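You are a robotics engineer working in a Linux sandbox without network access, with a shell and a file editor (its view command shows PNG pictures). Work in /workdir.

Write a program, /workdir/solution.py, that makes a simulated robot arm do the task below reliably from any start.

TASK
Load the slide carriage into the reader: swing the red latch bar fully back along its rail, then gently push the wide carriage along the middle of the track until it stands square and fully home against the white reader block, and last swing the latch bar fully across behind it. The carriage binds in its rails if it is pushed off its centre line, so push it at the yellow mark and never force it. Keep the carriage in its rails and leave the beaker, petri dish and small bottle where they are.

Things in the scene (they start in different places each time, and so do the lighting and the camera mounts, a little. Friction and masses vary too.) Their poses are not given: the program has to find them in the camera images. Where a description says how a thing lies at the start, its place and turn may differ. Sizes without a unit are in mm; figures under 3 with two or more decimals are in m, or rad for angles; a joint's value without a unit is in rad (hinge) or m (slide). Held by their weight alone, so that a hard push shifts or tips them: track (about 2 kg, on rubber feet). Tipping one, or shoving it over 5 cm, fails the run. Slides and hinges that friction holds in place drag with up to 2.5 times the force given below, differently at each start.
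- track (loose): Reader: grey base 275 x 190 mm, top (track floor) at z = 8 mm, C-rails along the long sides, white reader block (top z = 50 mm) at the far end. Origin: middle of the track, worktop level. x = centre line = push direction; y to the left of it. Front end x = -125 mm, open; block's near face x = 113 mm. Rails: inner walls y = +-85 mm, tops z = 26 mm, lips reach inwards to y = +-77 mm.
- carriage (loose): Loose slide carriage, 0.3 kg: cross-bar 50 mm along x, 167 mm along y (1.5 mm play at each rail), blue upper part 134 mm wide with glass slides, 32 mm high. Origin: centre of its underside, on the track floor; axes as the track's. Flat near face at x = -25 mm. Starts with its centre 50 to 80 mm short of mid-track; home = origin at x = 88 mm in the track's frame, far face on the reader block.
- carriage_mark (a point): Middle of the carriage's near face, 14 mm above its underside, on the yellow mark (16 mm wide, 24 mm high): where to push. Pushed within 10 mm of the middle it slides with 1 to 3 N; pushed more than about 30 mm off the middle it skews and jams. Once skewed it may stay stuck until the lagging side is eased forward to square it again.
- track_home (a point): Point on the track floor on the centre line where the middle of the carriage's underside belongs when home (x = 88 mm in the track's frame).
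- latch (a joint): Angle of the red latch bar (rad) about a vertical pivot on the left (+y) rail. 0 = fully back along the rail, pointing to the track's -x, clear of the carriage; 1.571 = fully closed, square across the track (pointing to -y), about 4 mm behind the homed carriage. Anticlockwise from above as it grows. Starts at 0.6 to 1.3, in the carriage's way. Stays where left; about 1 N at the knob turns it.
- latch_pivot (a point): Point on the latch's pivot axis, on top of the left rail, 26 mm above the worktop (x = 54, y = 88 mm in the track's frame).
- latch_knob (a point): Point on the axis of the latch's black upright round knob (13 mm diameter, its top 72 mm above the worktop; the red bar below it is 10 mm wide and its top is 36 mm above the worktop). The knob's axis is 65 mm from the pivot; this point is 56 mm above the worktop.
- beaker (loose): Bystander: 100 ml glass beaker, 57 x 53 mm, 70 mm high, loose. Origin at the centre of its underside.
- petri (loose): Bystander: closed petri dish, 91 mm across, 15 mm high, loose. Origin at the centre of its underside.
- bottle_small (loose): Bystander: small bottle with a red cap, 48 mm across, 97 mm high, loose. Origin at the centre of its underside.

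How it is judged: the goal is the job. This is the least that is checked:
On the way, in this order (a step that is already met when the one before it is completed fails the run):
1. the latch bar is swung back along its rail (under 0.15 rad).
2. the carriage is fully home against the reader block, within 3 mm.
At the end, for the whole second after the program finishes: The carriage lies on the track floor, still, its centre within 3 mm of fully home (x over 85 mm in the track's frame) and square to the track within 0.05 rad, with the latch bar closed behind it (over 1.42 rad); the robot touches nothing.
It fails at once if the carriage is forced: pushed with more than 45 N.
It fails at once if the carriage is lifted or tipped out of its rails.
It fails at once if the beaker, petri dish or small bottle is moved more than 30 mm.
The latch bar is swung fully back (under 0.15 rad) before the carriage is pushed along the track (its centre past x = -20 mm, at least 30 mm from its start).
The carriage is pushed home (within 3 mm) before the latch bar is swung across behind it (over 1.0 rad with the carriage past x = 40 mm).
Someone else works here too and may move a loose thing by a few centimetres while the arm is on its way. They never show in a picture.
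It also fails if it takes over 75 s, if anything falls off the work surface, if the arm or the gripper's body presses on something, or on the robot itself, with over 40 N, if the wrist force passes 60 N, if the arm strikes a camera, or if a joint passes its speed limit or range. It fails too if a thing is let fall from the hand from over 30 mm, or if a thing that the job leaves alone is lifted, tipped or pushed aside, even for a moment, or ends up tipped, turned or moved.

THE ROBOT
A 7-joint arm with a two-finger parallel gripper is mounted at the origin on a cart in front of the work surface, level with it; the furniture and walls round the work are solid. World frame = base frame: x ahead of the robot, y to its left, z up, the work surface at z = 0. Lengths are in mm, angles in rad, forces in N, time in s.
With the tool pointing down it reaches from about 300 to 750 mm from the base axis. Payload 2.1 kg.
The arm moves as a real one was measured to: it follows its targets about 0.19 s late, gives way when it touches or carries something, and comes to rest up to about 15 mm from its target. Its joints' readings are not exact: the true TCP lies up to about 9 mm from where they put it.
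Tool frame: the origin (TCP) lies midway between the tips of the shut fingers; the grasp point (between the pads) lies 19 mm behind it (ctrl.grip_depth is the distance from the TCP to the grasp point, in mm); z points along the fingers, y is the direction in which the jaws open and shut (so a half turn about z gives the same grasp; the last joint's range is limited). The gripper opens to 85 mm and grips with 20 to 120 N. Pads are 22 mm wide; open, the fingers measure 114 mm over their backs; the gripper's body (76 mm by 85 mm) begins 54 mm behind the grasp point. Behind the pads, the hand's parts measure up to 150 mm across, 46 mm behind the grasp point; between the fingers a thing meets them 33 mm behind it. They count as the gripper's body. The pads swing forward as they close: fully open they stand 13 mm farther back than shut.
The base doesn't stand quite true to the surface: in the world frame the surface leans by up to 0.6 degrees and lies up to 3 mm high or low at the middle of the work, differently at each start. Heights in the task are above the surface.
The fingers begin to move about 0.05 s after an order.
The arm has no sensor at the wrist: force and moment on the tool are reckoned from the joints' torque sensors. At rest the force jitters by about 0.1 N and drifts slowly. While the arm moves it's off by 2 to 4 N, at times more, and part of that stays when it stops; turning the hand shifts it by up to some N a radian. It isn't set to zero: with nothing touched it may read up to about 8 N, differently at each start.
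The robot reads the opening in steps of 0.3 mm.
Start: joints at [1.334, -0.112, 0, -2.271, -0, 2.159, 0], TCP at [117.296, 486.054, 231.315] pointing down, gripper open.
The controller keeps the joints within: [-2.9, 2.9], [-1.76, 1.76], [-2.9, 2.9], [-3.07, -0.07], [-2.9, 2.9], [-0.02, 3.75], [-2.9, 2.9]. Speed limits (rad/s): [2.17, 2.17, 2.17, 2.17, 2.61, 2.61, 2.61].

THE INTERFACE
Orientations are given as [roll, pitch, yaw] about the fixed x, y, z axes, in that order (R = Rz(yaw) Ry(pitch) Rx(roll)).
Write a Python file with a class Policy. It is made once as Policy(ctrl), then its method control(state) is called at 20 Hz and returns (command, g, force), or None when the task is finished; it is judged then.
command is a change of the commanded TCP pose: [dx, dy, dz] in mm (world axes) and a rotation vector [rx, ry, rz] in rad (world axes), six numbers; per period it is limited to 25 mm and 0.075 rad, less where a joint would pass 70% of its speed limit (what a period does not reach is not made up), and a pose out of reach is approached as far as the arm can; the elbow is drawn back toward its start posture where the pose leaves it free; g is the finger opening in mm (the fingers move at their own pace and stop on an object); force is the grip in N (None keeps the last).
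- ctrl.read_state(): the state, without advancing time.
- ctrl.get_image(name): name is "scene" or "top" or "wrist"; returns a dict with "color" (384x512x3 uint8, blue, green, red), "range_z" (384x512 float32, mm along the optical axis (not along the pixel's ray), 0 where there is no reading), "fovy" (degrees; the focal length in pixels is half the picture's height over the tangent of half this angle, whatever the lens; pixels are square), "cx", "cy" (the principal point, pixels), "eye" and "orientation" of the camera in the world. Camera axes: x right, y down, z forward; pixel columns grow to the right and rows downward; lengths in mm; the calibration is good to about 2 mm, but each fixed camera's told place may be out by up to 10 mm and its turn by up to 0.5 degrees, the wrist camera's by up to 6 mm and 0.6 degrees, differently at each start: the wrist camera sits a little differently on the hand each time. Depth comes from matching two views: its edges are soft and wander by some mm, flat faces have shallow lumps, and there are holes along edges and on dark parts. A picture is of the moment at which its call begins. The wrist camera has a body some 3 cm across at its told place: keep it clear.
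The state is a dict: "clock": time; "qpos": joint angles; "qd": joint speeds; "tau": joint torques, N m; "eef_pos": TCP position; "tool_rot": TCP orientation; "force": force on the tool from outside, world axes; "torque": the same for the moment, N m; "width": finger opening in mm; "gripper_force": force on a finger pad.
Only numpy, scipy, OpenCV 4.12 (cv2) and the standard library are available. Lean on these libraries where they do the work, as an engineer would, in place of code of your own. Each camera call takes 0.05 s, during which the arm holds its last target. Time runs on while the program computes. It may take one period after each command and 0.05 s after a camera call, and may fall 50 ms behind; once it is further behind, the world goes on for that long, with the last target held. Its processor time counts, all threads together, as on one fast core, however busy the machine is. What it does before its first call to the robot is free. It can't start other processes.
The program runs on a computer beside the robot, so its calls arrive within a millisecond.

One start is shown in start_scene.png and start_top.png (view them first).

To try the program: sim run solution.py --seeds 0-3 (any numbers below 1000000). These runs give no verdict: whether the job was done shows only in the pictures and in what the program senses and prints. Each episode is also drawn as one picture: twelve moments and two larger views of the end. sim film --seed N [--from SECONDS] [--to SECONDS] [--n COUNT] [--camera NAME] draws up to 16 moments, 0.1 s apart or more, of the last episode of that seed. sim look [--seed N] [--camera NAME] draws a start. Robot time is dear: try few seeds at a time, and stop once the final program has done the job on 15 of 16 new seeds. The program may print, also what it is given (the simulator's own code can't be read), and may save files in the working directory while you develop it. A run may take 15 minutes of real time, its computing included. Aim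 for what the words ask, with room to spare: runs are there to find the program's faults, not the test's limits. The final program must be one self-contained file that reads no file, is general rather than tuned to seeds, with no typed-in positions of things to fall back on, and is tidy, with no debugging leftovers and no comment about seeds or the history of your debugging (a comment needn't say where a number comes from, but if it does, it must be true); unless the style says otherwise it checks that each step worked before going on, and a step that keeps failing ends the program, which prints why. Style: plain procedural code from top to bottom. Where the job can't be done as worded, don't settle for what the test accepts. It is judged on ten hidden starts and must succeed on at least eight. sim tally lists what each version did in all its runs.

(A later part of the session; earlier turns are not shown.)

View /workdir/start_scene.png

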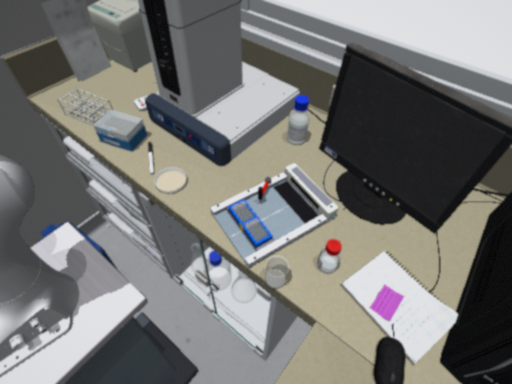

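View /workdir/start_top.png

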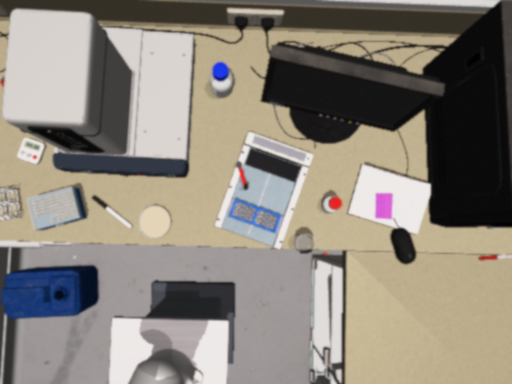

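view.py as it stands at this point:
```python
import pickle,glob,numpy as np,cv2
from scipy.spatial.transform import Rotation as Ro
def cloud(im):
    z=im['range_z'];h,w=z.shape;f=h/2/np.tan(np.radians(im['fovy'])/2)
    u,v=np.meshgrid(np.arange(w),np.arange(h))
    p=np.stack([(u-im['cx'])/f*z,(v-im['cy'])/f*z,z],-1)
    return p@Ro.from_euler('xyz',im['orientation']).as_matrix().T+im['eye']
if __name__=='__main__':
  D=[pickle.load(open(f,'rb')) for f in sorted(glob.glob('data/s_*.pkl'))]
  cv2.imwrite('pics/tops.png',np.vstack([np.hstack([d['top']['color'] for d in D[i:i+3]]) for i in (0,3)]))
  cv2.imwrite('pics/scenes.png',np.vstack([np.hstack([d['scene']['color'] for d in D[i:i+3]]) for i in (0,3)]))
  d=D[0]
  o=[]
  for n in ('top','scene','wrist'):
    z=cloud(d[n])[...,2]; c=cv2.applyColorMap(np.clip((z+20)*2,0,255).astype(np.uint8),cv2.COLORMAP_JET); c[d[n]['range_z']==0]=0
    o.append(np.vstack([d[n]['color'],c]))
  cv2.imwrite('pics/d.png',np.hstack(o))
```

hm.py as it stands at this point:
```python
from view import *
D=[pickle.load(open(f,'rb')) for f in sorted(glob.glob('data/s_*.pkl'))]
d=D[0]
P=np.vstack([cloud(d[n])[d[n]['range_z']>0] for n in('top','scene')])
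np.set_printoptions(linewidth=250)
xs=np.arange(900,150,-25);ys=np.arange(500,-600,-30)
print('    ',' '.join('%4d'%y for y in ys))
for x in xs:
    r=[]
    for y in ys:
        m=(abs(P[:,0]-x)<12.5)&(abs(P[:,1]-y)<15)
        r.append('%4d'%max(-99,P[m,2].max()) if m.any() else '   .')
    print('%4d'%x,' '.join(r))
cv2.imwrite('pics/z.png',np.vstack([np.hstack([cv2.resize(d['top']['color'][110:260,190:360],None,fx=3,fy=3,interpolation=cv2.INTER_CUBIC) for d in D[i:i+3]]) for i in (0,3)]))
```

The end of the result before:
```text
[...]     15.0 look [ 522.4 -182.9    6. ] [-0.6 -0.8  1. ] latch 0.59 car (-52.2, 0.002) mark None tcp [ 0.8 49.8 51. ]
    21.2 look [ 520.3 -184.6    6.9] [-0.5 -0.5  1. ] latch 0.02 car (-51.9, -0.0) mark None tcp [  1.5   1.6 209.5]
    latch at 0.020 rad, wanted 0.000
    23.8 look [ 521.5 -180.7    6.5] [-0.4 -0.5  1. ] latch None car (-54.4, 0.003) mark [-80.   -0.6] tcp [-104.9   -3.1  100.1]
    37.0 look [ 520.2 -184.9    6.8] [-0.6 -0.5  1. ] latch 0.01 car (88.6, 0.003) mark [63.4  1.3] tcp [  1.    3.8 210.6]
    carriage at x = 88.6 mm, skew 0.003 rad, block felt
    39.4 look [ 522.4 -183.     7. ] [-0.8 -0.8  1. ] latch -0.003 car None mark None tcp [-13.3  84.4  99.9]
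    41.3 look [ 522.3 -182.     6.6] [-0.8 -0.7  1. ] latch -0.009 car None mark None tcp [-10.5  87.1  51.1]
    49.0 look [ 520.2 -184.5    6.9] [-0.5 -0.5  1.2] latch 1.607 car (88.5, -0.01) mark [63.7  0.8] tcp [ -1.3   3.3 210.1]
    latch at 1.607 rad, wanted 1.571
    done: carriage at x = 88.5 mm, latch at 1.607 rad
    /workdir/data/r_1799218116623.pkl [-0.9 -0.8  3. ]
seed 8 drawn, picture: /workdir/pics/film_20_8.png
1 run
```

```bash
cd /workdir; cat solution.py; awk 'length>105' solution.py
```

```text
"""Load the slide carriage: swing the latch back, push the carriage home, close the latch.

The top camera finds the track roughly. The wrist camera, calibrated on the fingertips,
measures it again just before every contact and checks the result after it.
Lengths are in mm, angles in rad, forces in N. The functions that move the arm are
generators: they yield one command per control period.
"""
from types import SimpleNamespace

import cv2
import numpy as np
from scipy.optimize import least_squares
from scipy.spatial.transform import Rotation
from scipy.stats import theilslopes

# Shapes, in the track's frame.
TRACK_BOXES = np.array([                      # [lowest corner, highest corner]
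    [[-900, -900, -50], [900, 900, 0]],       # worktop
    [[-125, -95, -50], [150, 95, 8]],         # base
    [[-125, 77, -50], [113, 95, 26]],         # left rail
    [[-125, -95, -50], [113, -77, 26]],       # right rail
    [[113, -95, -50], [150, 95, 50]]], float)  # reader block
PIVOT = np.array([54.0, 88.0])
KNOB_RADIUS = 65.0                            # from the pivot
KNOB_WIDTH = 13.0
BAR_MIDDLE = 32.5                             # height of the middle of the red bar
LATCH_BACK, LATCH_CLOSED = 0.0, np.pi / 2
CARRIAGE_SIZE = np.array([50.0, 134.0])       # its blue part
CARRIAGE_START, CARRIAGE_HOME = -65.0, 88.0   # middle of the range of starts; home
CARRIAGE_HALF = 25.0
MARK_HEIGHT = 22.0
PAD_HALF = 11.0
TIP_UNSEEN = 4.0                              # the fingers reach this far past their depth outline

# What counts as done.
LATCH_TOLERANCE = 0.06
HOME_TOLERANCE = 2.0
SKEW_TOLERANCE = 0.04
LINED_UP = 9.0
ATTEMPTS = 3
DEADLINE = 73.0

# How the hand is held; heights are those of the TCP above the worktop.
SURVEY_HEIGHT = 210.0
HOVER_HEIGHT = 100.0
GRIP_HEIGHT = 52.0
KNOB_OPENING = 40.0
GRIP_FORCE = 20.0
PUSH_LEAN = 0.2                               # fingertips lead, so that only they touch
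RUN_UP = 14.0

# Motion and touch.
PERIOD = 0.05
ARM_LAG = 0.2
GAIN_P, GAIN_I = 0.5, 2.5
TRAVEL_SPEED, NEAR_SPEED, TURN_SPEED = 230.0, 50.0, 0.8
ACCELERATION = 400.0
LATCH_SPEED = 0.45
LATCH_OVERTRAVEL = 0.04                       # takes up the play in arm and grip
PUSH_SPEED, SEAT_SPEED = 30.0, 8.0
BUMP_FORCE = 9.0                              # ends a move that should touch nothing
JAM_FORCE = 14.0                              # ends a push or a swing
SEAT_FORCE = 5.0                              # on top of the force that slides the carriage


class Failure(Exception):
    """The job cannot go on; the message says why."""


# ---------------------------------------------------------------- seeing

def pixel_rays(image):
    """World direction of every pixel, scaled to unit length along the optical axis."""
    rows, cols = image["range_z"].shape
    focal = rows / 2 / np.tan(np.radians(image["fovy"]) / 2)
    u, v = np.meshgrid(np.arange(cols), np.arange(rows))
    rays = np.dstack([(u - image["cx"]) / focal, (v - image["cy"]) / focal, np.ones(u.shape)])
    return rays @ Rotation.from_euler("xyz", image["orientation"]).as_matrix().T


def point_cloud(image):
    """World position of every pixel, NaN where there is no depth."""
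    depth = np.where(image["range_z"] > 0, image["range_z"], np.nan)
    return image["eye"] + pixel_rays(image) * depth[..., None]


def colour_masks(image):
    """The blue, the red and the yellow pixels."""
    hue, saturation, value = cv2.split(cv2.cvtColor(image["color"], cv2.COLOR_BGR2HSV))
    lit = value > 35
    return (lit & (hue > 100) & (hue < 125) & (saturation > 90),
            lit & ((hue < 10) | (hue > 170)) & (saturation > 110),
            lit & (hue > 15) & (hue < 35) & (saturation > 140))


def within(points, low, high):
    return ((points > low) & (points < high)).all(axis=-1)


def to_world(track, point):
    return track.origin + track.rot.apply(point)


def to_track(track, points):
    return (points - track.origin) @ track.rot.as_matrix()


def find_track_roughly(image):
    """Track pose from above: a blue patch of the carriage's size with the red bar ahead."""
    points = point_cloud(image)
    blue, red, _ = colour_masks(image)
    low = (points[..., 2] > 10) & (points[..., 2] < 58)
    blue &= low
    red_xy = points[red & low][:, :2]
    count, labels = cv2.connectedComponents(cv2.dilate(blue.astype(np.uint8), np.ones((7, 7))))
    best, best_misfit = None, 45.0
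    for label in range(1, count):
        patch = points[blue & (labels == label)]
        centre, size, degrees = cv2.minAreaRect(patch[:, :2].astype(np.float32))
        misfit = np.abs(np.sort(size) - CARRIAGE_SIZE).sum()
        bar = red_xy[np.linalg.norm(red_xy - centre, axis=1) < 170] - centre
        if misfit > best_misfit or len(bar) < 8:
            continue
        yaw = np.radians(degrees if size[0] < size[1] else degrees + 90)
        if np.median(bar @ [np.cos(yaw), np.sin(yaw)]) < 0:
            yaw += np.pi
        rot = Rotation.from_euler("z", yaw)
        best = SimpleNamespace(origin=[*centre, 0] - rot.apply([CARRIAGE_START, 0, 0]), rot=rot)
        best_misfit = misfit
    return best


def measure_mount_error(image, state):
    """Shift, in tool axes, that puts the shut fingertips in the picture where they really are."""
    hand = Rotation.from_euler("xyz", state["tool_rot"]).as_matrix()
    eye = (image["eye"] - state["eef_pos"]) @ hand
    points = (point_cloud(image) - state["eef_pos"]) @ hand
    pads = points[within(points, [-PAD_HALF - 12, -20, -28], [-PAD_HALF + 12, 20, -12])]
    if len(pads) < 100:
        return None
    # The pads' edges that face the camera give x and y.
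    edges = pads[pads[:, 0] < np.percentile(pads[:, 0], 10) + 2]
    x, y = np.median(edges[:, 0]), np.percentile(edges[:, 1], [5, 95]).mean()
    # The place in that plane where the fingers stop hiding the background gives z.
    rays = pixel_rays(image) @ hand
    in_plane = eye + rays * ((x - eye[0]) / np.maximum(rays[..., :1], 1e-3))
    strip = within(in_plane, [x - 1, y - 5, -16], [x + 1, y + 5, 16]) & (image["range_z"] > 0)
    z = np.quantile(in_plane[strip][:, 2], np.mean(points[strip][:, 0] < x + 15))
    error = np.array([-PAD_HALF - x, -y, -TIP_UNSEEN - z])
    return error if np.abs(error).max() < 12 else None


def thinned(points, count):
    return points[np.linspace(0, len(points) - 1, min(count, len(points))).astype(int)]


def search_track(points, guess):
    """The shift and turn of the guess, on a coarse grid, that explains most of the heights."""
    local = to_track(guess, points)
    local = thinned(local[within(local, [-175, -145, -20], [200, 145, 65])], 700)
    if len(local) < 700:
        return None
    worktop = np.percentile(local[:, 2], 10)
    cell, reach = 4.0, 15
    axis = np.arange(-100, 101) * cell
    heights = np.zeros((len(axis), len(axis)), np.float32)
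    for low, high in TRACK_BOXES:
        heights[np.ix_((axis >= low[0]) & (axis <= high[0]),
                       (axis >= low[1]) & (axis <= high[1]))] = high[2]
    windows = np.lib.stride_tricks.sliding_window_view(heights, (2 * reach + 1,) * 2)
    seen = (local[:, 2] - worktop).astype(np.float32)[:, None, None]
    best, best_score = None, -1
    for yaw in np.linspace(-0.36, 0.36, 19):
        turn = Rotation.from_euler("z", yaw)
        i, j = np.rint((turn.inv().apply(local)[:, :2] - axis[0]) / cell).astype(int).T - reach
        score = (np.abs(windows[i, j] - seen) < 4).sum(axis=0)
        if score.max() > best_score:
            best_score = score.max()
            shift = (reach - np.array(np.unravel_index(score.argmax(), score.shape))) * cell
            best = SimpleNamespace(origin=to_world(guess, turn.apply([*shift, worktop])),
                                   rot=guess.rot * turn)
    return best


def surface_distance(points):
    """Signed distance of points in the track's frame from the track and the worktop."""
    outside = np.maximum(TRACK_BOXES[:, :1] - points, points - TRACK_BOXES[:, 1:])
    distance = np.linalg.norm(np.maximum(outside, 0), axis=2) + np.minimum(outside.max(axis=2), 0)
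    return distance.min(axis=0)


def fit_track(points, track):
    """Refine a track pose on the depth points; None if the track's shape doesn't fit them."""
    for softness in (3.0, 1.0):
        local = to_track(track, points)
        local = thinned(local[within(local, [-140, -108, -10], [160, 108, 58])], 3000)
        if len(local) < 3000:
            return None
        fit = least_squares(
            lambda move: surface_distance((local - move[:3]) @ Rotation.from_rotvec(move[3:]).as_matrix()),
            np.zeros(6), loss="cauchy", f_scale=softness, x_scale=[1, 1, 1, 0.01, 0.01, 0.01],
            ftol=1e-4, max_nfev=15)
        track = SimpleNamespace(origin=to_world(track, fit.x[:3]),
                                rot=track.rot * Rotation.from_rotvec(fit.x[3:]))
    on_rails = within(np.abs(local[:, :2]), [0, 80], [110, 92])
    rails_fit = on_rails.sum() > 50 and np.mean(np.abs(fit.fun[on_rails]) < 2.5) > 0.5
    return track if rails_fit and np.mean(np.abs(fit.fun) < 2.5) > 0.5 else None


def measure_latch(red, eye):
    """Latch angle from red points in the track's frame; None if the bar isn't in view.

    Depth is smeared on so thin a bar, so each point is slid along its ray to the bar's height.
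    """
    rays = red[np.abs(red[:, 2] - BAR_MIDDLE) < 25] - eye
    spokes = PIVOT - (eye + rays * (BAR_MIDDLE - eye[2]) / rays[:, 2:])[:, :2]
    radii = np.linalg.norm(spokes, axis=1)
    on_bar = (radii > 18) & (radii < 54)
    if on_bar.sum() < 60 or np.ptp(radii[on_bar]) < 20:
        return None
    return float(np.median(np.arctan2(spokes[on_bar, 1], spokes[on_bar, 0])))


def measure_carriage(blue):
    """The carriage's x and skew from the near edge of its blue part; None if not in view."""
    blue = blue[within(blue, [-135, -62, 24], [120, 62, 44])]
    edge = []
    for y in np.arange(-55, 56, 10):
        strip = blue[np.abs(blue[:, 1] - y) < 5]
        if len(strip) > 15:
            near = strip[strip[:, 0] < np.percentile(strip[:, 0], 5) + 1.5]
            edge.append([y, np.median(near[:, 0])])
    if len(edge) < 7:
        return None
    slope, face = theilslopes(*np.array(edge).T[::-1], method="joint")[:2]
    return SimpleNamespace(x=face + CARRIAGE_HALF, skew=-slope)


def measure_mark(yellow):
    """The x and y of the yellow mark's middle in the track's frame; None if it isn't in view."""
    yellow = yellow[within(yellow, [-120, -16, 11], [75, 16, 38])]
    if len(yellow) < 25:
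        return None
    return np.array([np.median(yellow[:, 0]), np.percentile(yellow[:, 1], [5, 95]).mean()])


def look(arm, guess):
    """Measure the track, and what can be seen of latch, carriage and mark, with the wrist camera."""
    for _ in range(ATTEMPTS):
        image = arm.ctrl.get_image("wrist")
        shift = Rotation.from_euler("xyz", arm.state["tool_rot"]).apply(arm.mount_error)
        points = point_cloud(image) + shift
        sample = points[::2, ::2].reshape(-1, 3)
        track = search_track(sample, guess)
        track = track and fit_track(sample, track)
        if track:
            blue, red, yellow = (to_track(track, points[mask]) for mask in colour_masks(image))
            track.latch = measure_latch(red, to_track(track, image["eye"] + shift))
            track.carriage = measure_carriage(blue)
            track.mark = measure_mark(yellow)
            return track
    return None


# ---------------------------------------------------------------- moving

def step(arm, position, rot, free=None):
    """One period toward a pose. Feedback takes out the arm's friction and sag.

    While the hand touches something, only the directions listed in `free` are corrected,
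    so that it doesn't fight the thing that guides it.
    """
    arm.expected += (arm.position - arm.expected) * PERIOD / ARM_LAG
    error = np.clip(arm.expected - arm.state["eef_pos"], -4, 4)
    if free is None:
        arm.trim = np.clip(arm.trim + GAIN_I * PERIOD * error, -25, 25)
        arm.drive[:] = 0
        target = position + arm.trim + GAIN_P * error
    else:
        target = position + arm.trim
        for i, direction in enumerate(free):
            arm.drive[i] = np.clip(arm.drive[i] + GAIN_I * PERIOD * (error @ direction), -18, 18)
            target += (arm.drive[i] + GAIN_P * (error @ direction)) * direction
    command = np.r_[target - arm.target, (rot * arm.rot.inv()).as_rotvec()]
    arm.position, arm.rot, arm.target = position, rot, target
    arm.state = yield command, arm.opening, GRIP_FORCE
    arm.force += 0.5 * (arm.state["force"] - arm.force)
    if arm.state["clock"] > DEADLINE:
        raise Failure("out of time")


def stop_here(arm):
    """Give up whatever way is left to the wanted position."""
    arm.position, arm.expected = arm.state["eef_pos"].copy(), arm.state["eef_pos"].copy()


def resisted(arm, resting_force, limit):
    return np.linalg.norm(arm.force - resting_force) > limit


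def lined_up(arm, pose):
    return np.linalg.norm(pose[0] - arm.position) < LINED_UP


def ramp(seconds):
    """Progress from 0 to 1, a value for each period, starting and ending at rest."""
    share = np.linspace(0, 1, max(6, int(seconds / PERIOD)) + 1)[1:]
    return share ** 2 * (3 - 2 * share)


def hold(arm, seconds, free=None):
    for _ in range(round(seconds / PERIOD)):
        yield from step(arm, arm.position, arm.rot, free)


def settle(arm):
    """Wait, for a second at most, until the TCP has reached its place."""
    yield from hold(arm, 0.3)
    for _ in range(14):
        if np.linalg.norm(arm.position - arm.state["eef_pos"]) < 1.2:
            break
        yield from hold(arm, PERIOD)


def straight_line(arm, position, rot, speed):
    """The poses, one for each period, that lead from the present pose to another."""
    way, turn = position - arm.position, (rot * arm.rot.inv()).as_rotvec()
    distance = np.linalg.norm(way)
    seconds = max(distance / speed, np.sqrt(6 * distance / ACCELERATION),
                  np.linalg.norm(turn) / TURN_SPEED)
    return [(arm.position + share * way, Rotation.from_rotvec(share * turn) * arm.rot)
            for share in ramp(seconds)]


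def move(arm, position, rot, speed):
    for pose in straight_line(arm, position, rot, speed):
        yield from step(arm, *pose)


def descend(arm, position, rot):
    """Go down to a pose and settle there; False, and stopped, if the fingers meet something."""
    resting = arm.force.copy()
    for pose in straight_line(arm, position, rot, NEAR_SPEED) + [(position, rot)] * 18:
        yield from step(arm, *pose)
        if resisted(arm, resting, BUMP_FORCE):
            stop_here(arm)
            return False
    return True


def hand_rotation(track, yaw=0.0, lean=0.0):
    return track.rot * Rotation.from_euler("xyz", [np.pi, -lean, yaw])


def rise(arm, track):
    """Lift the fingers straight up, clear of everything on the track."""
    x, y, z = to_track(track, arm.position)
    yield from move(arm, to_world(track, [x, y, max(z, HOVER_HEIGHT)]), arm.rot, NEAR_SPEED)


# ---------------------------------------------------------------- the steps of the job

def calibrate_wrist_camera(arm):
    errors = [measure_mount_error(arm.ctrl.get_image("wrist"), arm.state) for _ in range(3)]
    errors = [error for error in errors if error is not None]
    if not errors:
        raise Failure("the wrist camera does not show the fingertips")
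    arm.mount_error = np.median(errors, axis=0)


def go_above_track(arm, track):
    yield from move(arm, to_world(track, [0, 0, SURVEY_HEIGHT]), hand_rotation(track), TRAVEL_SPEED)
    yield from hold(arm, 0.4)


def survey(arm, track):
    """Measure track, latch and carriage from high above, where nothing hides them."""
    for _ in range(ATTEMPTS):
        yield from go_above_track(arm, track)
        seen = look(arm, track)
        if seen and seen.latch is not None and seen.carriage:
            return seen
        track = seen or track
    raise Failure("the wrist camera does not find the track with its latch and carriage")


def knob_pose(track, angle, height):
    """Hand pose on the knob's axis. Jaws along the bar keep the hand slim beside the rail."""
    xy = PIVOT - KNOB_RADIUS * np.array([np.cos(angle), np.sin(angle)])
    return to_world(track, [*xy, height]), hand_rotation(track, angle - np.pi / 2)


def hover_over_knob(arm, track):
    """Come over the knob, and follow it if it has been moved meanwhile."""
    for _ in range(ATTEMPTS + 1):
        yield from move(arm, *knob_pose(track, track.latch, HOVER_HEIGHT), TRAVEL_SPEED)
        yield from settle(arm)
        seen = look(arm, track)
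        if not seen or seen.latch is None:
            track = yield from survey(arm, seen or track)
            continue
        track = seen
        if lined_up(arm, knob_pose(track, track.latch, HOVER_HEIGHT)):
            return track
    raise Failure("cannot line the hand up with the latch knob")


def grip_knob(arm, track):
    """Lower the fingers round the knob and close them; True if they hold it."""
    if not (yield from descend(arm, *knob_pose(track, track.latch, GRIP_HEIGHT))):
        return False
    seen = look(arm, track)
    if seen and not lined_up(arm, knob_pose(seen, track.latch, GRIP_HEIGHT)):
        return False
    resting = arm.force.copy()
    arm.opening = 0.0
    yield from hold(arm, 0.6, free=[])
    return abs(arm.state["width"] - KNOB_WIDTH) < 3 and not resisted(arm, resting, BUMP_FORCE)


def turn_knob(arm, track, goal):
    """Carry the gripped knob along its arc, stopping early if it resists."""
    resting = arm.force.copy()
    sweep = goal - track.latch + np.copysign(LATCH_OVERTRAVEL, goal - track.latch)
    for angle in track.latch + sweep * np.r_[ramp(abs(sweep) / LATCH_SPEED), np.ones(6)]:
        tangent = track.rot.apply([np.sin(angle), -np.cos(angle), 0])
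        yield from step(arm, *knob_pose(track, angle, GRIP_HEIGHT), free=[tangent])
        if resisted(arm, resting, JAM_FORCE):
            break
    stop_here(arm)


def swing_latch(arm, track, goal):
    for _ in range(ATTEMPTS):
        arm.opening = KNOB_OPENING
        track = yield from hover_over_knob(arm, track)
        if (yield from grip_knob(arm, track)):
            yield from turn_knob(arm, track, goal)
        arm.opening = KNOB_OPENING
        yield from hold(arm, 0.4, free=[])
        yield from rise(arm, track)
        track = yield from survey(arm, track)
        print(f"latch at {track.latch:.3f} rad, wanted {goal:.3f}")
        short = track.latch - goal if goal == LATCH_BACK else goal - track.latch
        if short < LATCH_TOLERANCE:
            return track
    raise Failure(f"the latch does not go to {goal:.2f} rad")


def push_pose(track, x, y, height=MARK_HEIGHT):
    """Hand pose that has the leading edge of the shut fingertips at a point over the track."""
    rot = hand_rotation(track, lean=PUSH_LEAN)
    return to_world(track, [x, y, height]) - rot.apply([PAD_HALF, 0, 0]), rot


def hover_behind_mark(arm, track):
    """Come over the floor behind the yellow mark, and follow it if it has been moved meanwhile."""
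    x, y = track.carriage.x - CARRIAGE_HALF, 0.0
    for _ in range(ATTEMPTS + 1):
        yield from move(arm, *push_pose(track, x - RUN_UP, y, HOVER_HEIGHT), TRAVEL_SPEED)
        yield from settle(arm)
        seen = look(arm, track)
        if not seen or seen.mark is None:
            track = yield from survey(arm, seen or track)
            x, y = track.carriage.x - CARRIAGE_HALF, 0.0
            continue
        track, (x, y) = seen, seen.mark
        if lined_up(arm, push_pose(track, x - RUN_UP, y, HOVER_HEIGHT)):
            return track
    raise Failure("cannot line the hand up with the yellow mark")


def push_to_block(arm, track):
    """Push along the track until the carriage is felt to stop; True if that is at the block."""
    forward, up = track.rot.apply([[1, 0, 0], [0, 0, 1]])
    resting = arm.force.copy()
    x, y = track.mark - [RUN_UP, 0]
    home = CARRIAGE_HOME - CARRIAGE_HALF
    sliding, speed = [0.0], 0.0
    while x < home + 15:
        speed = min(speed + 3, np.interp(x, [home - 20, home - 6], [PUSH_SPEED, SEAT_SPEED]))
        x += speed * PERIOD
        yield from step(arm, *push_pose(track, x, y), free=[forward, up])
        near_block = x - (arm.position - arm.state["eef_pos"]) @ forward > home - 6
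        load = (resting - arm.force) @ forward
        if resisted(arm, resting, JAM_FORCE):
            return near_block
        if not near_block:
            sliding.append(load)
        elif load > np.median(sliding[-30:]) + SEAT_FORCE:
            return True
    return False


def is_home(carriage):
    return carriage.x > CARRIAGE_HOME - HOME_TOLERANCE and abs(carriage.skew) < SKEW_TOLERANCE


def push_carriage_home(arm, track):
    arm.opening = 0.0
    for _ in range(ATTEMPTS):
        if track.latch > LATCH_BACK + 2 * LATCH_TOLERANCE:
            raise Failure("the latch is in the carriage's way again")
        track = yield from hover_behind_mark(arm, track)
        seated = False
        if (yield from descend(arm, *push_pose(track, *(track.mark - [RUN_UP, 0])))):
            seated = yield from push_to_block(arm, track)
            stop_here(arm)
            yield from move(arm, arm.position + track.rot.apply([-22, 0, 12]), arm.rot, NEAR_SPEED)
        yield from rise(arm, track)
        track = yield from survey(arm, track)
        print(f"carriage at x = {track.carriage.x:.1f} mm, skew {track.carriage.skew:.3f} rad, "
              f"block {'felt' if seated else 'not felt'}")
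        if seated and is_home(track.carriage):
            return track
    raise Failure("the carriage does not go home under a gentle push")


def load_carriage(arm):
    for _ in range(ATTEMPTS):
        track = find_track_roughly(arm.ctrl.get_image("top"))
        if track:
            break
    else:
        raise Failure("the top camera does not find the carriage and the latch")
    yield from go_above_track(arm, track)
    calibrate_wrist_camera(arm)
    track = yield from survey(arm, track)

    track = yield from swing_latch(arm, track, LATCH_BACK)
    track = yield from push_carriage_home(arm, track)
    track = yield from swing_latch(arm, track, LATCH_CLOSED)

    if not is_home(track.carriage):
        raise Failure(f"the carriage has left home: x = {track.carriage.x:.1f} mm")
    print(f"done: carriage at x = {track.carriage.x:.1f} mm, latch at {track.latch:.3f} rad")


def run(ctrl):
    state = ctrl.read_state()
    here = np.array(state["eef_pos"], float)
    arm = SimpleNamespace(
        ctrl=ctrl, state=state, force=np.array(state["force"], float), opening=0.0,
        position=here, rot=Rotation.from_euler("xyz", state["tool_rot"]),  # pose wanted now
        expected=here.copy(),           # where the lagging TCP should be
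        target=here.copy(),             # position last sent to the controller
        trim=np.zeros(3),               # error integrated in free motion, world axes
        drive=np.zeros(2),              # error integrated in contact, per free direction
        mount_error=np.zeros(3))
    try:
        yield from load_carriage(arm)
    except Failure as reason:
        print(f"stopped: {reason}")


class Policy:
    def __init__(self, ctrl):
        self.job = run(ctrl)
        self.started = False

    def control(self, state):
        try:
            command = self.job.send(state if self.started else None)
        except StopIteration:
            return None
        self.started = True
        return command
            lambda move: surface_distance((local - move[:3]) @ Rotation.from_rotvec(move[3:]).as_matrix()),
```

```bash
cd /workdir; python3 - <<'E'
s=open('solution.py').read()
def rep(a,b):
    global s
    assert s.count(a)==1,a
    s=s.replace(a,b)
rep('''def surface_distance(points):
    """Signed distance of points in the track's frame from the track and the worktop."""
''','''def surface_distance(change, points):
    """Signed distance of points from track and worktop, once these are shifted and turned."""
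    points = (points - change[:3]) @ Rotation.from_rotvec(change[3:]).as_matrix()
''')
rep('''        fit = least_squares(
            lambda move: surface_distance((local - move[:3]) @ Rotation.from_rotvec(move[3:]).as_matrix()),
            np.zeros(6), loss="cauchy", f_scale=softness, x_scale=[1, 1, 1, 0.01, 0.01, 0.01],
            ftol=1e-4, max_nfev=15)
''','''        fit = least_squares(surface_distance, np.zeros(6), args=(local,), loss="cauchy",
                            f_scale=softness, x_scale=[1, 1, 1, 0.01, 0.01, 0.01],
                            ftol=1e-4, max_nfev=15)
''')
rep('''    slope, face = theilslopes(*np.array(edge).T[::-1], method="joint")[:2]
''','''    edge_y, edge_x = np.transpose(edge)
    slope, face = theilslopes(edge_x, edge_y, method="joint")[:2]
''')
rep("(points[..., 2] > 10) & (points[..., 2] < 58)","(points[..., 2] > 4) & (points[..., 2] < 58)")
rep("KNOB_RADIUS = 65.0                            # from the pivot","KNOB_REACH = 65.0                             # from the pivot")
s=s.replace("KNOB_RADIUS","KNOB_REACH")
rep("DEADLINE = 73.0","DEADLINE = 72.0")
open('solution.py','w').write(s)
E
cat > t4.py <<'E'
from view import *
import solution as S
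for f in sorted(glob.glob('data/s_*.pkl')):
    im=pickle.load(open(f,'rb'))['top']; t=S.find_track_roughly(im); P=S.point_cloud(im); b,r,_=S.colour_masks(im)
    p=S.to_track(t,P[r&(P[...,2]>4)&(P[...,2]<58)]); p=p[np.linalg.norm(p[:,:2]-[-65,0],axis=1)<170]
    print(t.origin.round(),t.rot.as_euler('xyz',degrees=True).round(),'bar px',(p[:,1]>0).sum(),'other',(p[:,1]<0).sum())
E
python3 t4.py; sim run solution.py --seeds 100-107
```

```text
[ 555. -195.    0.] [  0.   0. -21.] bar px 60 other 0
[ 511. -240.    0.] [  0.   0. -18.] bar px 77 other 0
[ 502. -168.    0.] [0. 0. 4.] bar px 75 other 0
[ 495. -197.    0.] [ 0.  0. -5.] bar px 61 other 0
[ 539. -165.    0.] [  0.   0. -13.] bar px 65 other 0
[ 524. -167.    0.] [  0.   0. -19.] bar px 59 other 0
seed 100: ran (45.3 s, 0.55 s of it while the program computed)
  peaks (forces smoothed over 0.04 s; joint_speed as a share of its limit): {'wrist_N': 8.55, 'joint_speed': 0.5}
  printed:
    latch at -0.012 rad, wanted 0.000
    carriage at x = 88.5 mm, skew -0.004 rad, block felt
    latch at 1.620 rad, wanted 1.571
    done: carriage at x = 89.0 mm, latch at 1.620 rad
seed 101: ran (46.38 s, 0.42 s of it while the program computed)
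  peaks (forces smoothed over 0.04 s; joint_speed as a share of its limit): {'wrist_N': 7.25, 'joint_speed': 0.5}
  printed:
    latch at 0.004 rad, wanted 0.000
    carriage at x = 88.0 mm, skew -0.004 rad, block felt
    latch at 1.588 rad, wanted 1.571
    done: carriage at x = 88.4 mm, latch at 1.588 rad
seed 102: ran (45.13 s, 0.48 s of it while the program computed)
  peaks (forces smoothed over 0.04 s; joint_speed as a share of its limit): {'wrist_N': 7.95, 'joint_speed': 0.51}
  printed:
    latch at -0.006 rad, wanted 0.000
    carriage at x = 88.7 mm, skew 0.001 rad, block felt
    latch at 1.612 rad, wanted 1.571
    done: carriage at x = 89.1 mm, latch at 1.612 rad
seed 103: ran (44.84 s, 0.49 s of it while the program computed)
  peaks (forces smoothed over 0.04 s; joint_speed as a share of its limit): {'wrist_N': 6.85, 'joint_speed': 0.51}
  printed:
    latch at 0.005 rad, wanted 0.000
    carriage at x = 88.3 mm, skew -0.003 rad, block felt
    latch at 1.623 rad, wanted 1.571
    done: carriage at x = 88.6 mm, latch at 1.623 rad
seed 104: ran (47.34 s, 0.54 s of it while the program computed)
  peaks (forces smoothed over 0.04 s; joint_speed as a share of its limit): {'wrist_N': 7.57, 'joint_speed': 0.51}
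  printed:
    latch at 0.036 rad, wanted 0.000
    carriage at x = 88.6 mm, skew 0.002 rad, block felt
    latch at 1.613 rad, wanted 1.571
    done: carriage at x = 88.9 mm, latch at 1.613 rad
seed 105: ran (45.03 s, 0.58 s of it while the program computed)
  peaks (forces smoothed over 0.04 s; joint_speed as a share of its limit): {'wrist_N': 8.4, 'joint_speed': 0.51}
  printed:
    latch at 0.015 rad, wanted 0.000
    carriage at x = 88.1 mm, skew -0.002 rad, block felt
    latch at 1.606 rad, wanted 1.571
    done: carriage at x = 88.6 mm, latch at 1.606 rad
seed 106: ran (46.36 s, 0.51 s of it while the program computed)
  peaks (forces smoothed over 0.04 s; joint_speed as a share of its limit): {'wrist_N': 11.96, 'joint_speed': 0.5}
  printed:
    latch at 0.035 rad, wanted 0.000
    carriage at x = 88.5 mm, skew 0.001 rad, block felt
    latch at 1.625 rad, wanted 1.571
    done: carriage at x = 88.7 mm, latch at 1.625 rad
seed 107: ran (45.73 s, 0.33 s of it while the program computed)
  peaks (forces smoothed over 0.04 s; joint_speed as a share of its limit): {'wrist_N': 10.37, 'joint_speed': 0.5}
  printed:
    latch at 0.017 rad, wanted 0.000
    carriage at x = 88.3 mm, skew 0.003 rad, block felt
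    latch at 1.626 rad, wanted 1.571
    done: carriage at x = 88.9 mm, latch at 1.626 rad
seed 100 drawn, picture: /workdir/pics/film_28_100.png
seed 101 drawn, picture: /workdir/pics/film_28_101.png
seed 102 drawn, picture: /workdir/pics/film_28_102.png
seed 103 drawn, picture: /workdir/pics/film_28_103.png
seed 104 drawn, picture: /workdir/pics/film_28_104.png
seed 105 drawn, picture: /workdir/pics/film_28_105.png
seed 106 drawn, picture: /workdir/pics/film_28_106.png
seed 107 drawn, picture: /workdir/pics/film_28_107.png
8 run
```

```bash
cd /workdir; sim run solution.py --seeds 108-115 | grep -v drawn; sim tally; python3 - <<'E'
import cv2,glob,numpy as np
T=[]
for s in range(100,116):
    im=cv2.imread(glob.glob('pics/film_*_%d.png'%s)[0])[675:,:600][20:380,70:530].copy(); cv2.putText(im,str(s),(5,25),0,.8,(0,255,255),2); T.append(im)
cv2.imwrite('pics/ends.png',np.vstack([np.hstack(T[i:i+4]) for i in range(0,16,4)]))
E
```

View /workdir/pics/ends.png

```text
seed 108: ran (45.74 s, 0.54 s of it while the program computed)
  peaks (forces smoothed over 0.04 s; joint_speed as a share of its limit): {'wrist_N': 10.71, 'joint_speed': 0.51}
  printed:
    latch at -0.011 rad, wanted 0.000
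    carriage at x = 88.4 mm, skew -0.002 rad, block felt
    latch at 1.636 rad, wanted 1.571
    done: carriage at x = 89.2 mm, latch at 1.636 rad
seed 109: ran (46.41 s, 0.56 s of it while the program computed)
  peaks (forces smoothed over 0.04 s; joint_speed as a share of its limit): {'wrist_N': 7.83, 'joint_speed': 0.52}
  printed:
    latch at 0.007 rad, wanted 0.000
    carriage at x = 88.4 mm, skew -0.002 rad, block felt
    latch at 1.623 rad, wanted 1.571
    done: carriage at x = 89.1 mm, latch at 1.623 rad
seed 110: ran (45.58 s, 0.47 s of it while the program computed)
  peaks (forces smoothed over 0.04 s; joint_speed as a share of its limit): {'wrist_N': 11.28, 'joint_speed': 0.51}
  printed:
    latch at 0.011 rad, wanted 0.000
    carriage at x = 88.9 mm, skew -0.001 rad, block felt
    latch at 1.603 rad, wanted 1.571
    done: carriage at x = 88.8 mm, latch at 1.603 rad
seed 111: ran (45.91 s, 0.46 s of it while the program computed)
  peaks (forces smoothed over 0.04 s; joint_speed as a share of its limit): {'wrist_N': 10.34, 'joint_speed': 0.5}
  printed:
    latch at 0.021 rad, wanted 0.000
    carriage at x = 88.5 mm, skew 0.001 rad, block felt
    latch at 1.612 rad, wanted 1.571
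    done: carriage at x = 89.0 mm, latch at 1.612 rad
seed 112: ran (45.18 s, 0.53 s of it while the program computed)
  peaks (forces smoothed over 0.04 s; joint_speed as a share of its limit): {'wrist_N': 9.18, 'joint_speed': 0.51}
  printed:
    latch at 0.017 rad, wanted 0.000
    carriage at x = 88.2 mm, skew 0.005 rad, block felt
    latch at 1.608 rad, wanted 1.571
    done: carriage at x = 88.5 mm, latch at 1.608 rad
seed 113: ran (45.36 s, 0.51 s of it while the program computed)
  peaks (forces smoothed over 0.04 s; joint_speed as a share of its limit): {'wrist_N': 7.5, 'joint_speed': 0.51}
  printed:
    latch at -0.002 rad, wanted 0.000
    carriage at x = 88.2 mm, skew -0.001 rad, block felt
    latch at 1.602 rad, wanted 1.571
    done: carriage at x = 88.7 mm, latch at 1.602 rad
seed 114: ran (45.12 s, 0.32 s of it while the program computed)
  peaks (forces smoothed over 0.04 s; joint_speed as a share of its limit): {'wrist_N': 9.3, 'joint_speed': 0.51}
  printed:
    latch at 0.010 rad, wanted 0.000
    carriage at x = 88.2 mm, skew -0.005 rad, block felt
    latch at 1.629 rad, wanted 1.571
    done: carriage at x = 88.9 mm, latch at 1.629 rad
seed 115: ran (46.39 s, 0.49 s of it while the program computed)
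  peaks (forces smoothed over 0.04 s; joint_speed as a share of its limit): {'wrist_N': 7.32, 'joint_speed': 0.51}
  printed:
    latch at 0.005 rad, wanted 0.000
    carriage at x = 88.1 mm, skew -0.004 rad, block felt
    latch at 1.637 rad, wanted 1.571
    done: carriage at x = 89.2 mm, latch at 1.637 rad
8 run
version 1, grab.py: 6 runs, on seeds 0-5; peak wrist force 0 N, highest fall 0 mm, largest shift of a thing to be left alone 0 mm
version 2, exp1.py: 1 runs, on seeds 2; peak wrist force 1 N, highest fall 0 mm, largest shift of a thing to be left alone 0 mm
version 3, dev.py: 2 runs, on seeds 0-1; peak wrist force 10 N, highest fall 0 mm, largest shift of a thing to be left alone 0 mm
version 4, dev.py: 4 runs, on seeds 2-5; peak wrist force 8 N, highest fall 0 mm, largest shift of a thing to be left alone 0 mm
version 5, dev.py: 2 runs, on seeds 6-7; peak wrist force 15 N, highest fall 0 mm, largest shift of a thing to be left alone 0 mm
version 6, dev.py: 1 runs, on seeds 8; peak wrist force 26 N, highest fall 0 mm, largest shift of a thing to be left alone 0 mm
version 7, dev.py: 1 runs, on seeds 6; peak wrist force 12 N, highest fall 0 mm, largest shift of a thing to be left alone 0 mm
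version 8, dev.py: 1 runs, on seeds 8; peak wrist force 18 N, highest fall 0 mm, largest shift of a thing to be left alone 0 mm
version 9, dev.py: 1 runs, on seeds 4; peak wrist force 10 N, highest fall 0 mm, largest shift of a thing to be left alone 0 mm
version 10, dev.py: 1 runs, on seeds 8; peak wrist force 8 N, highest fall 0 mm, largest shift of a thing to be left alone 0 mm
version 11, solution.py as it stands: 16 runs, on seeds 100-115; peak wrist force 12 N, highest fall 0 mm, largest shift of a thing to be left alone 0 mm
```

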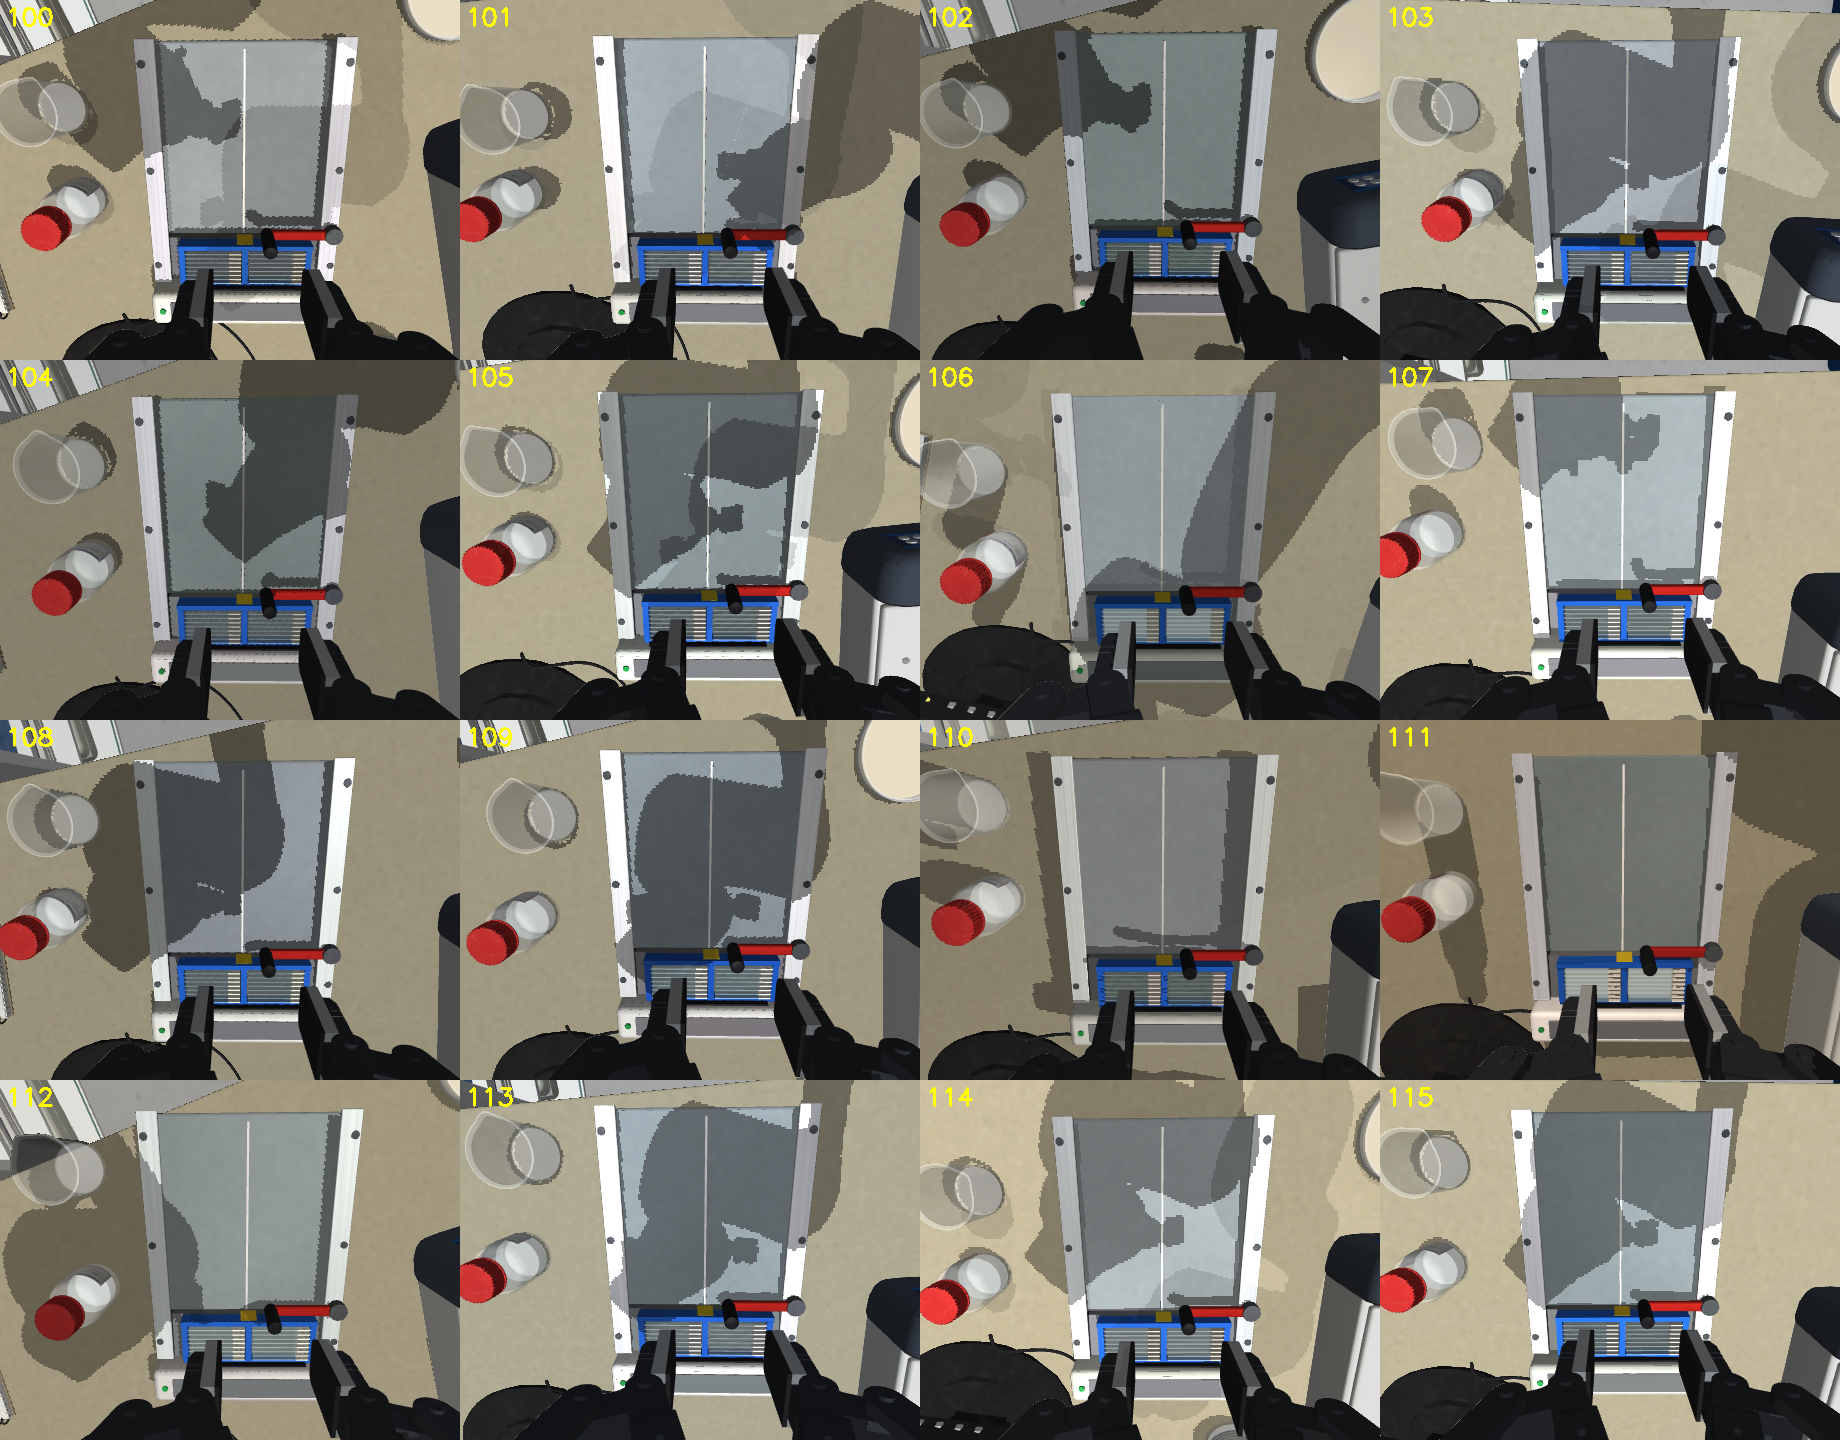

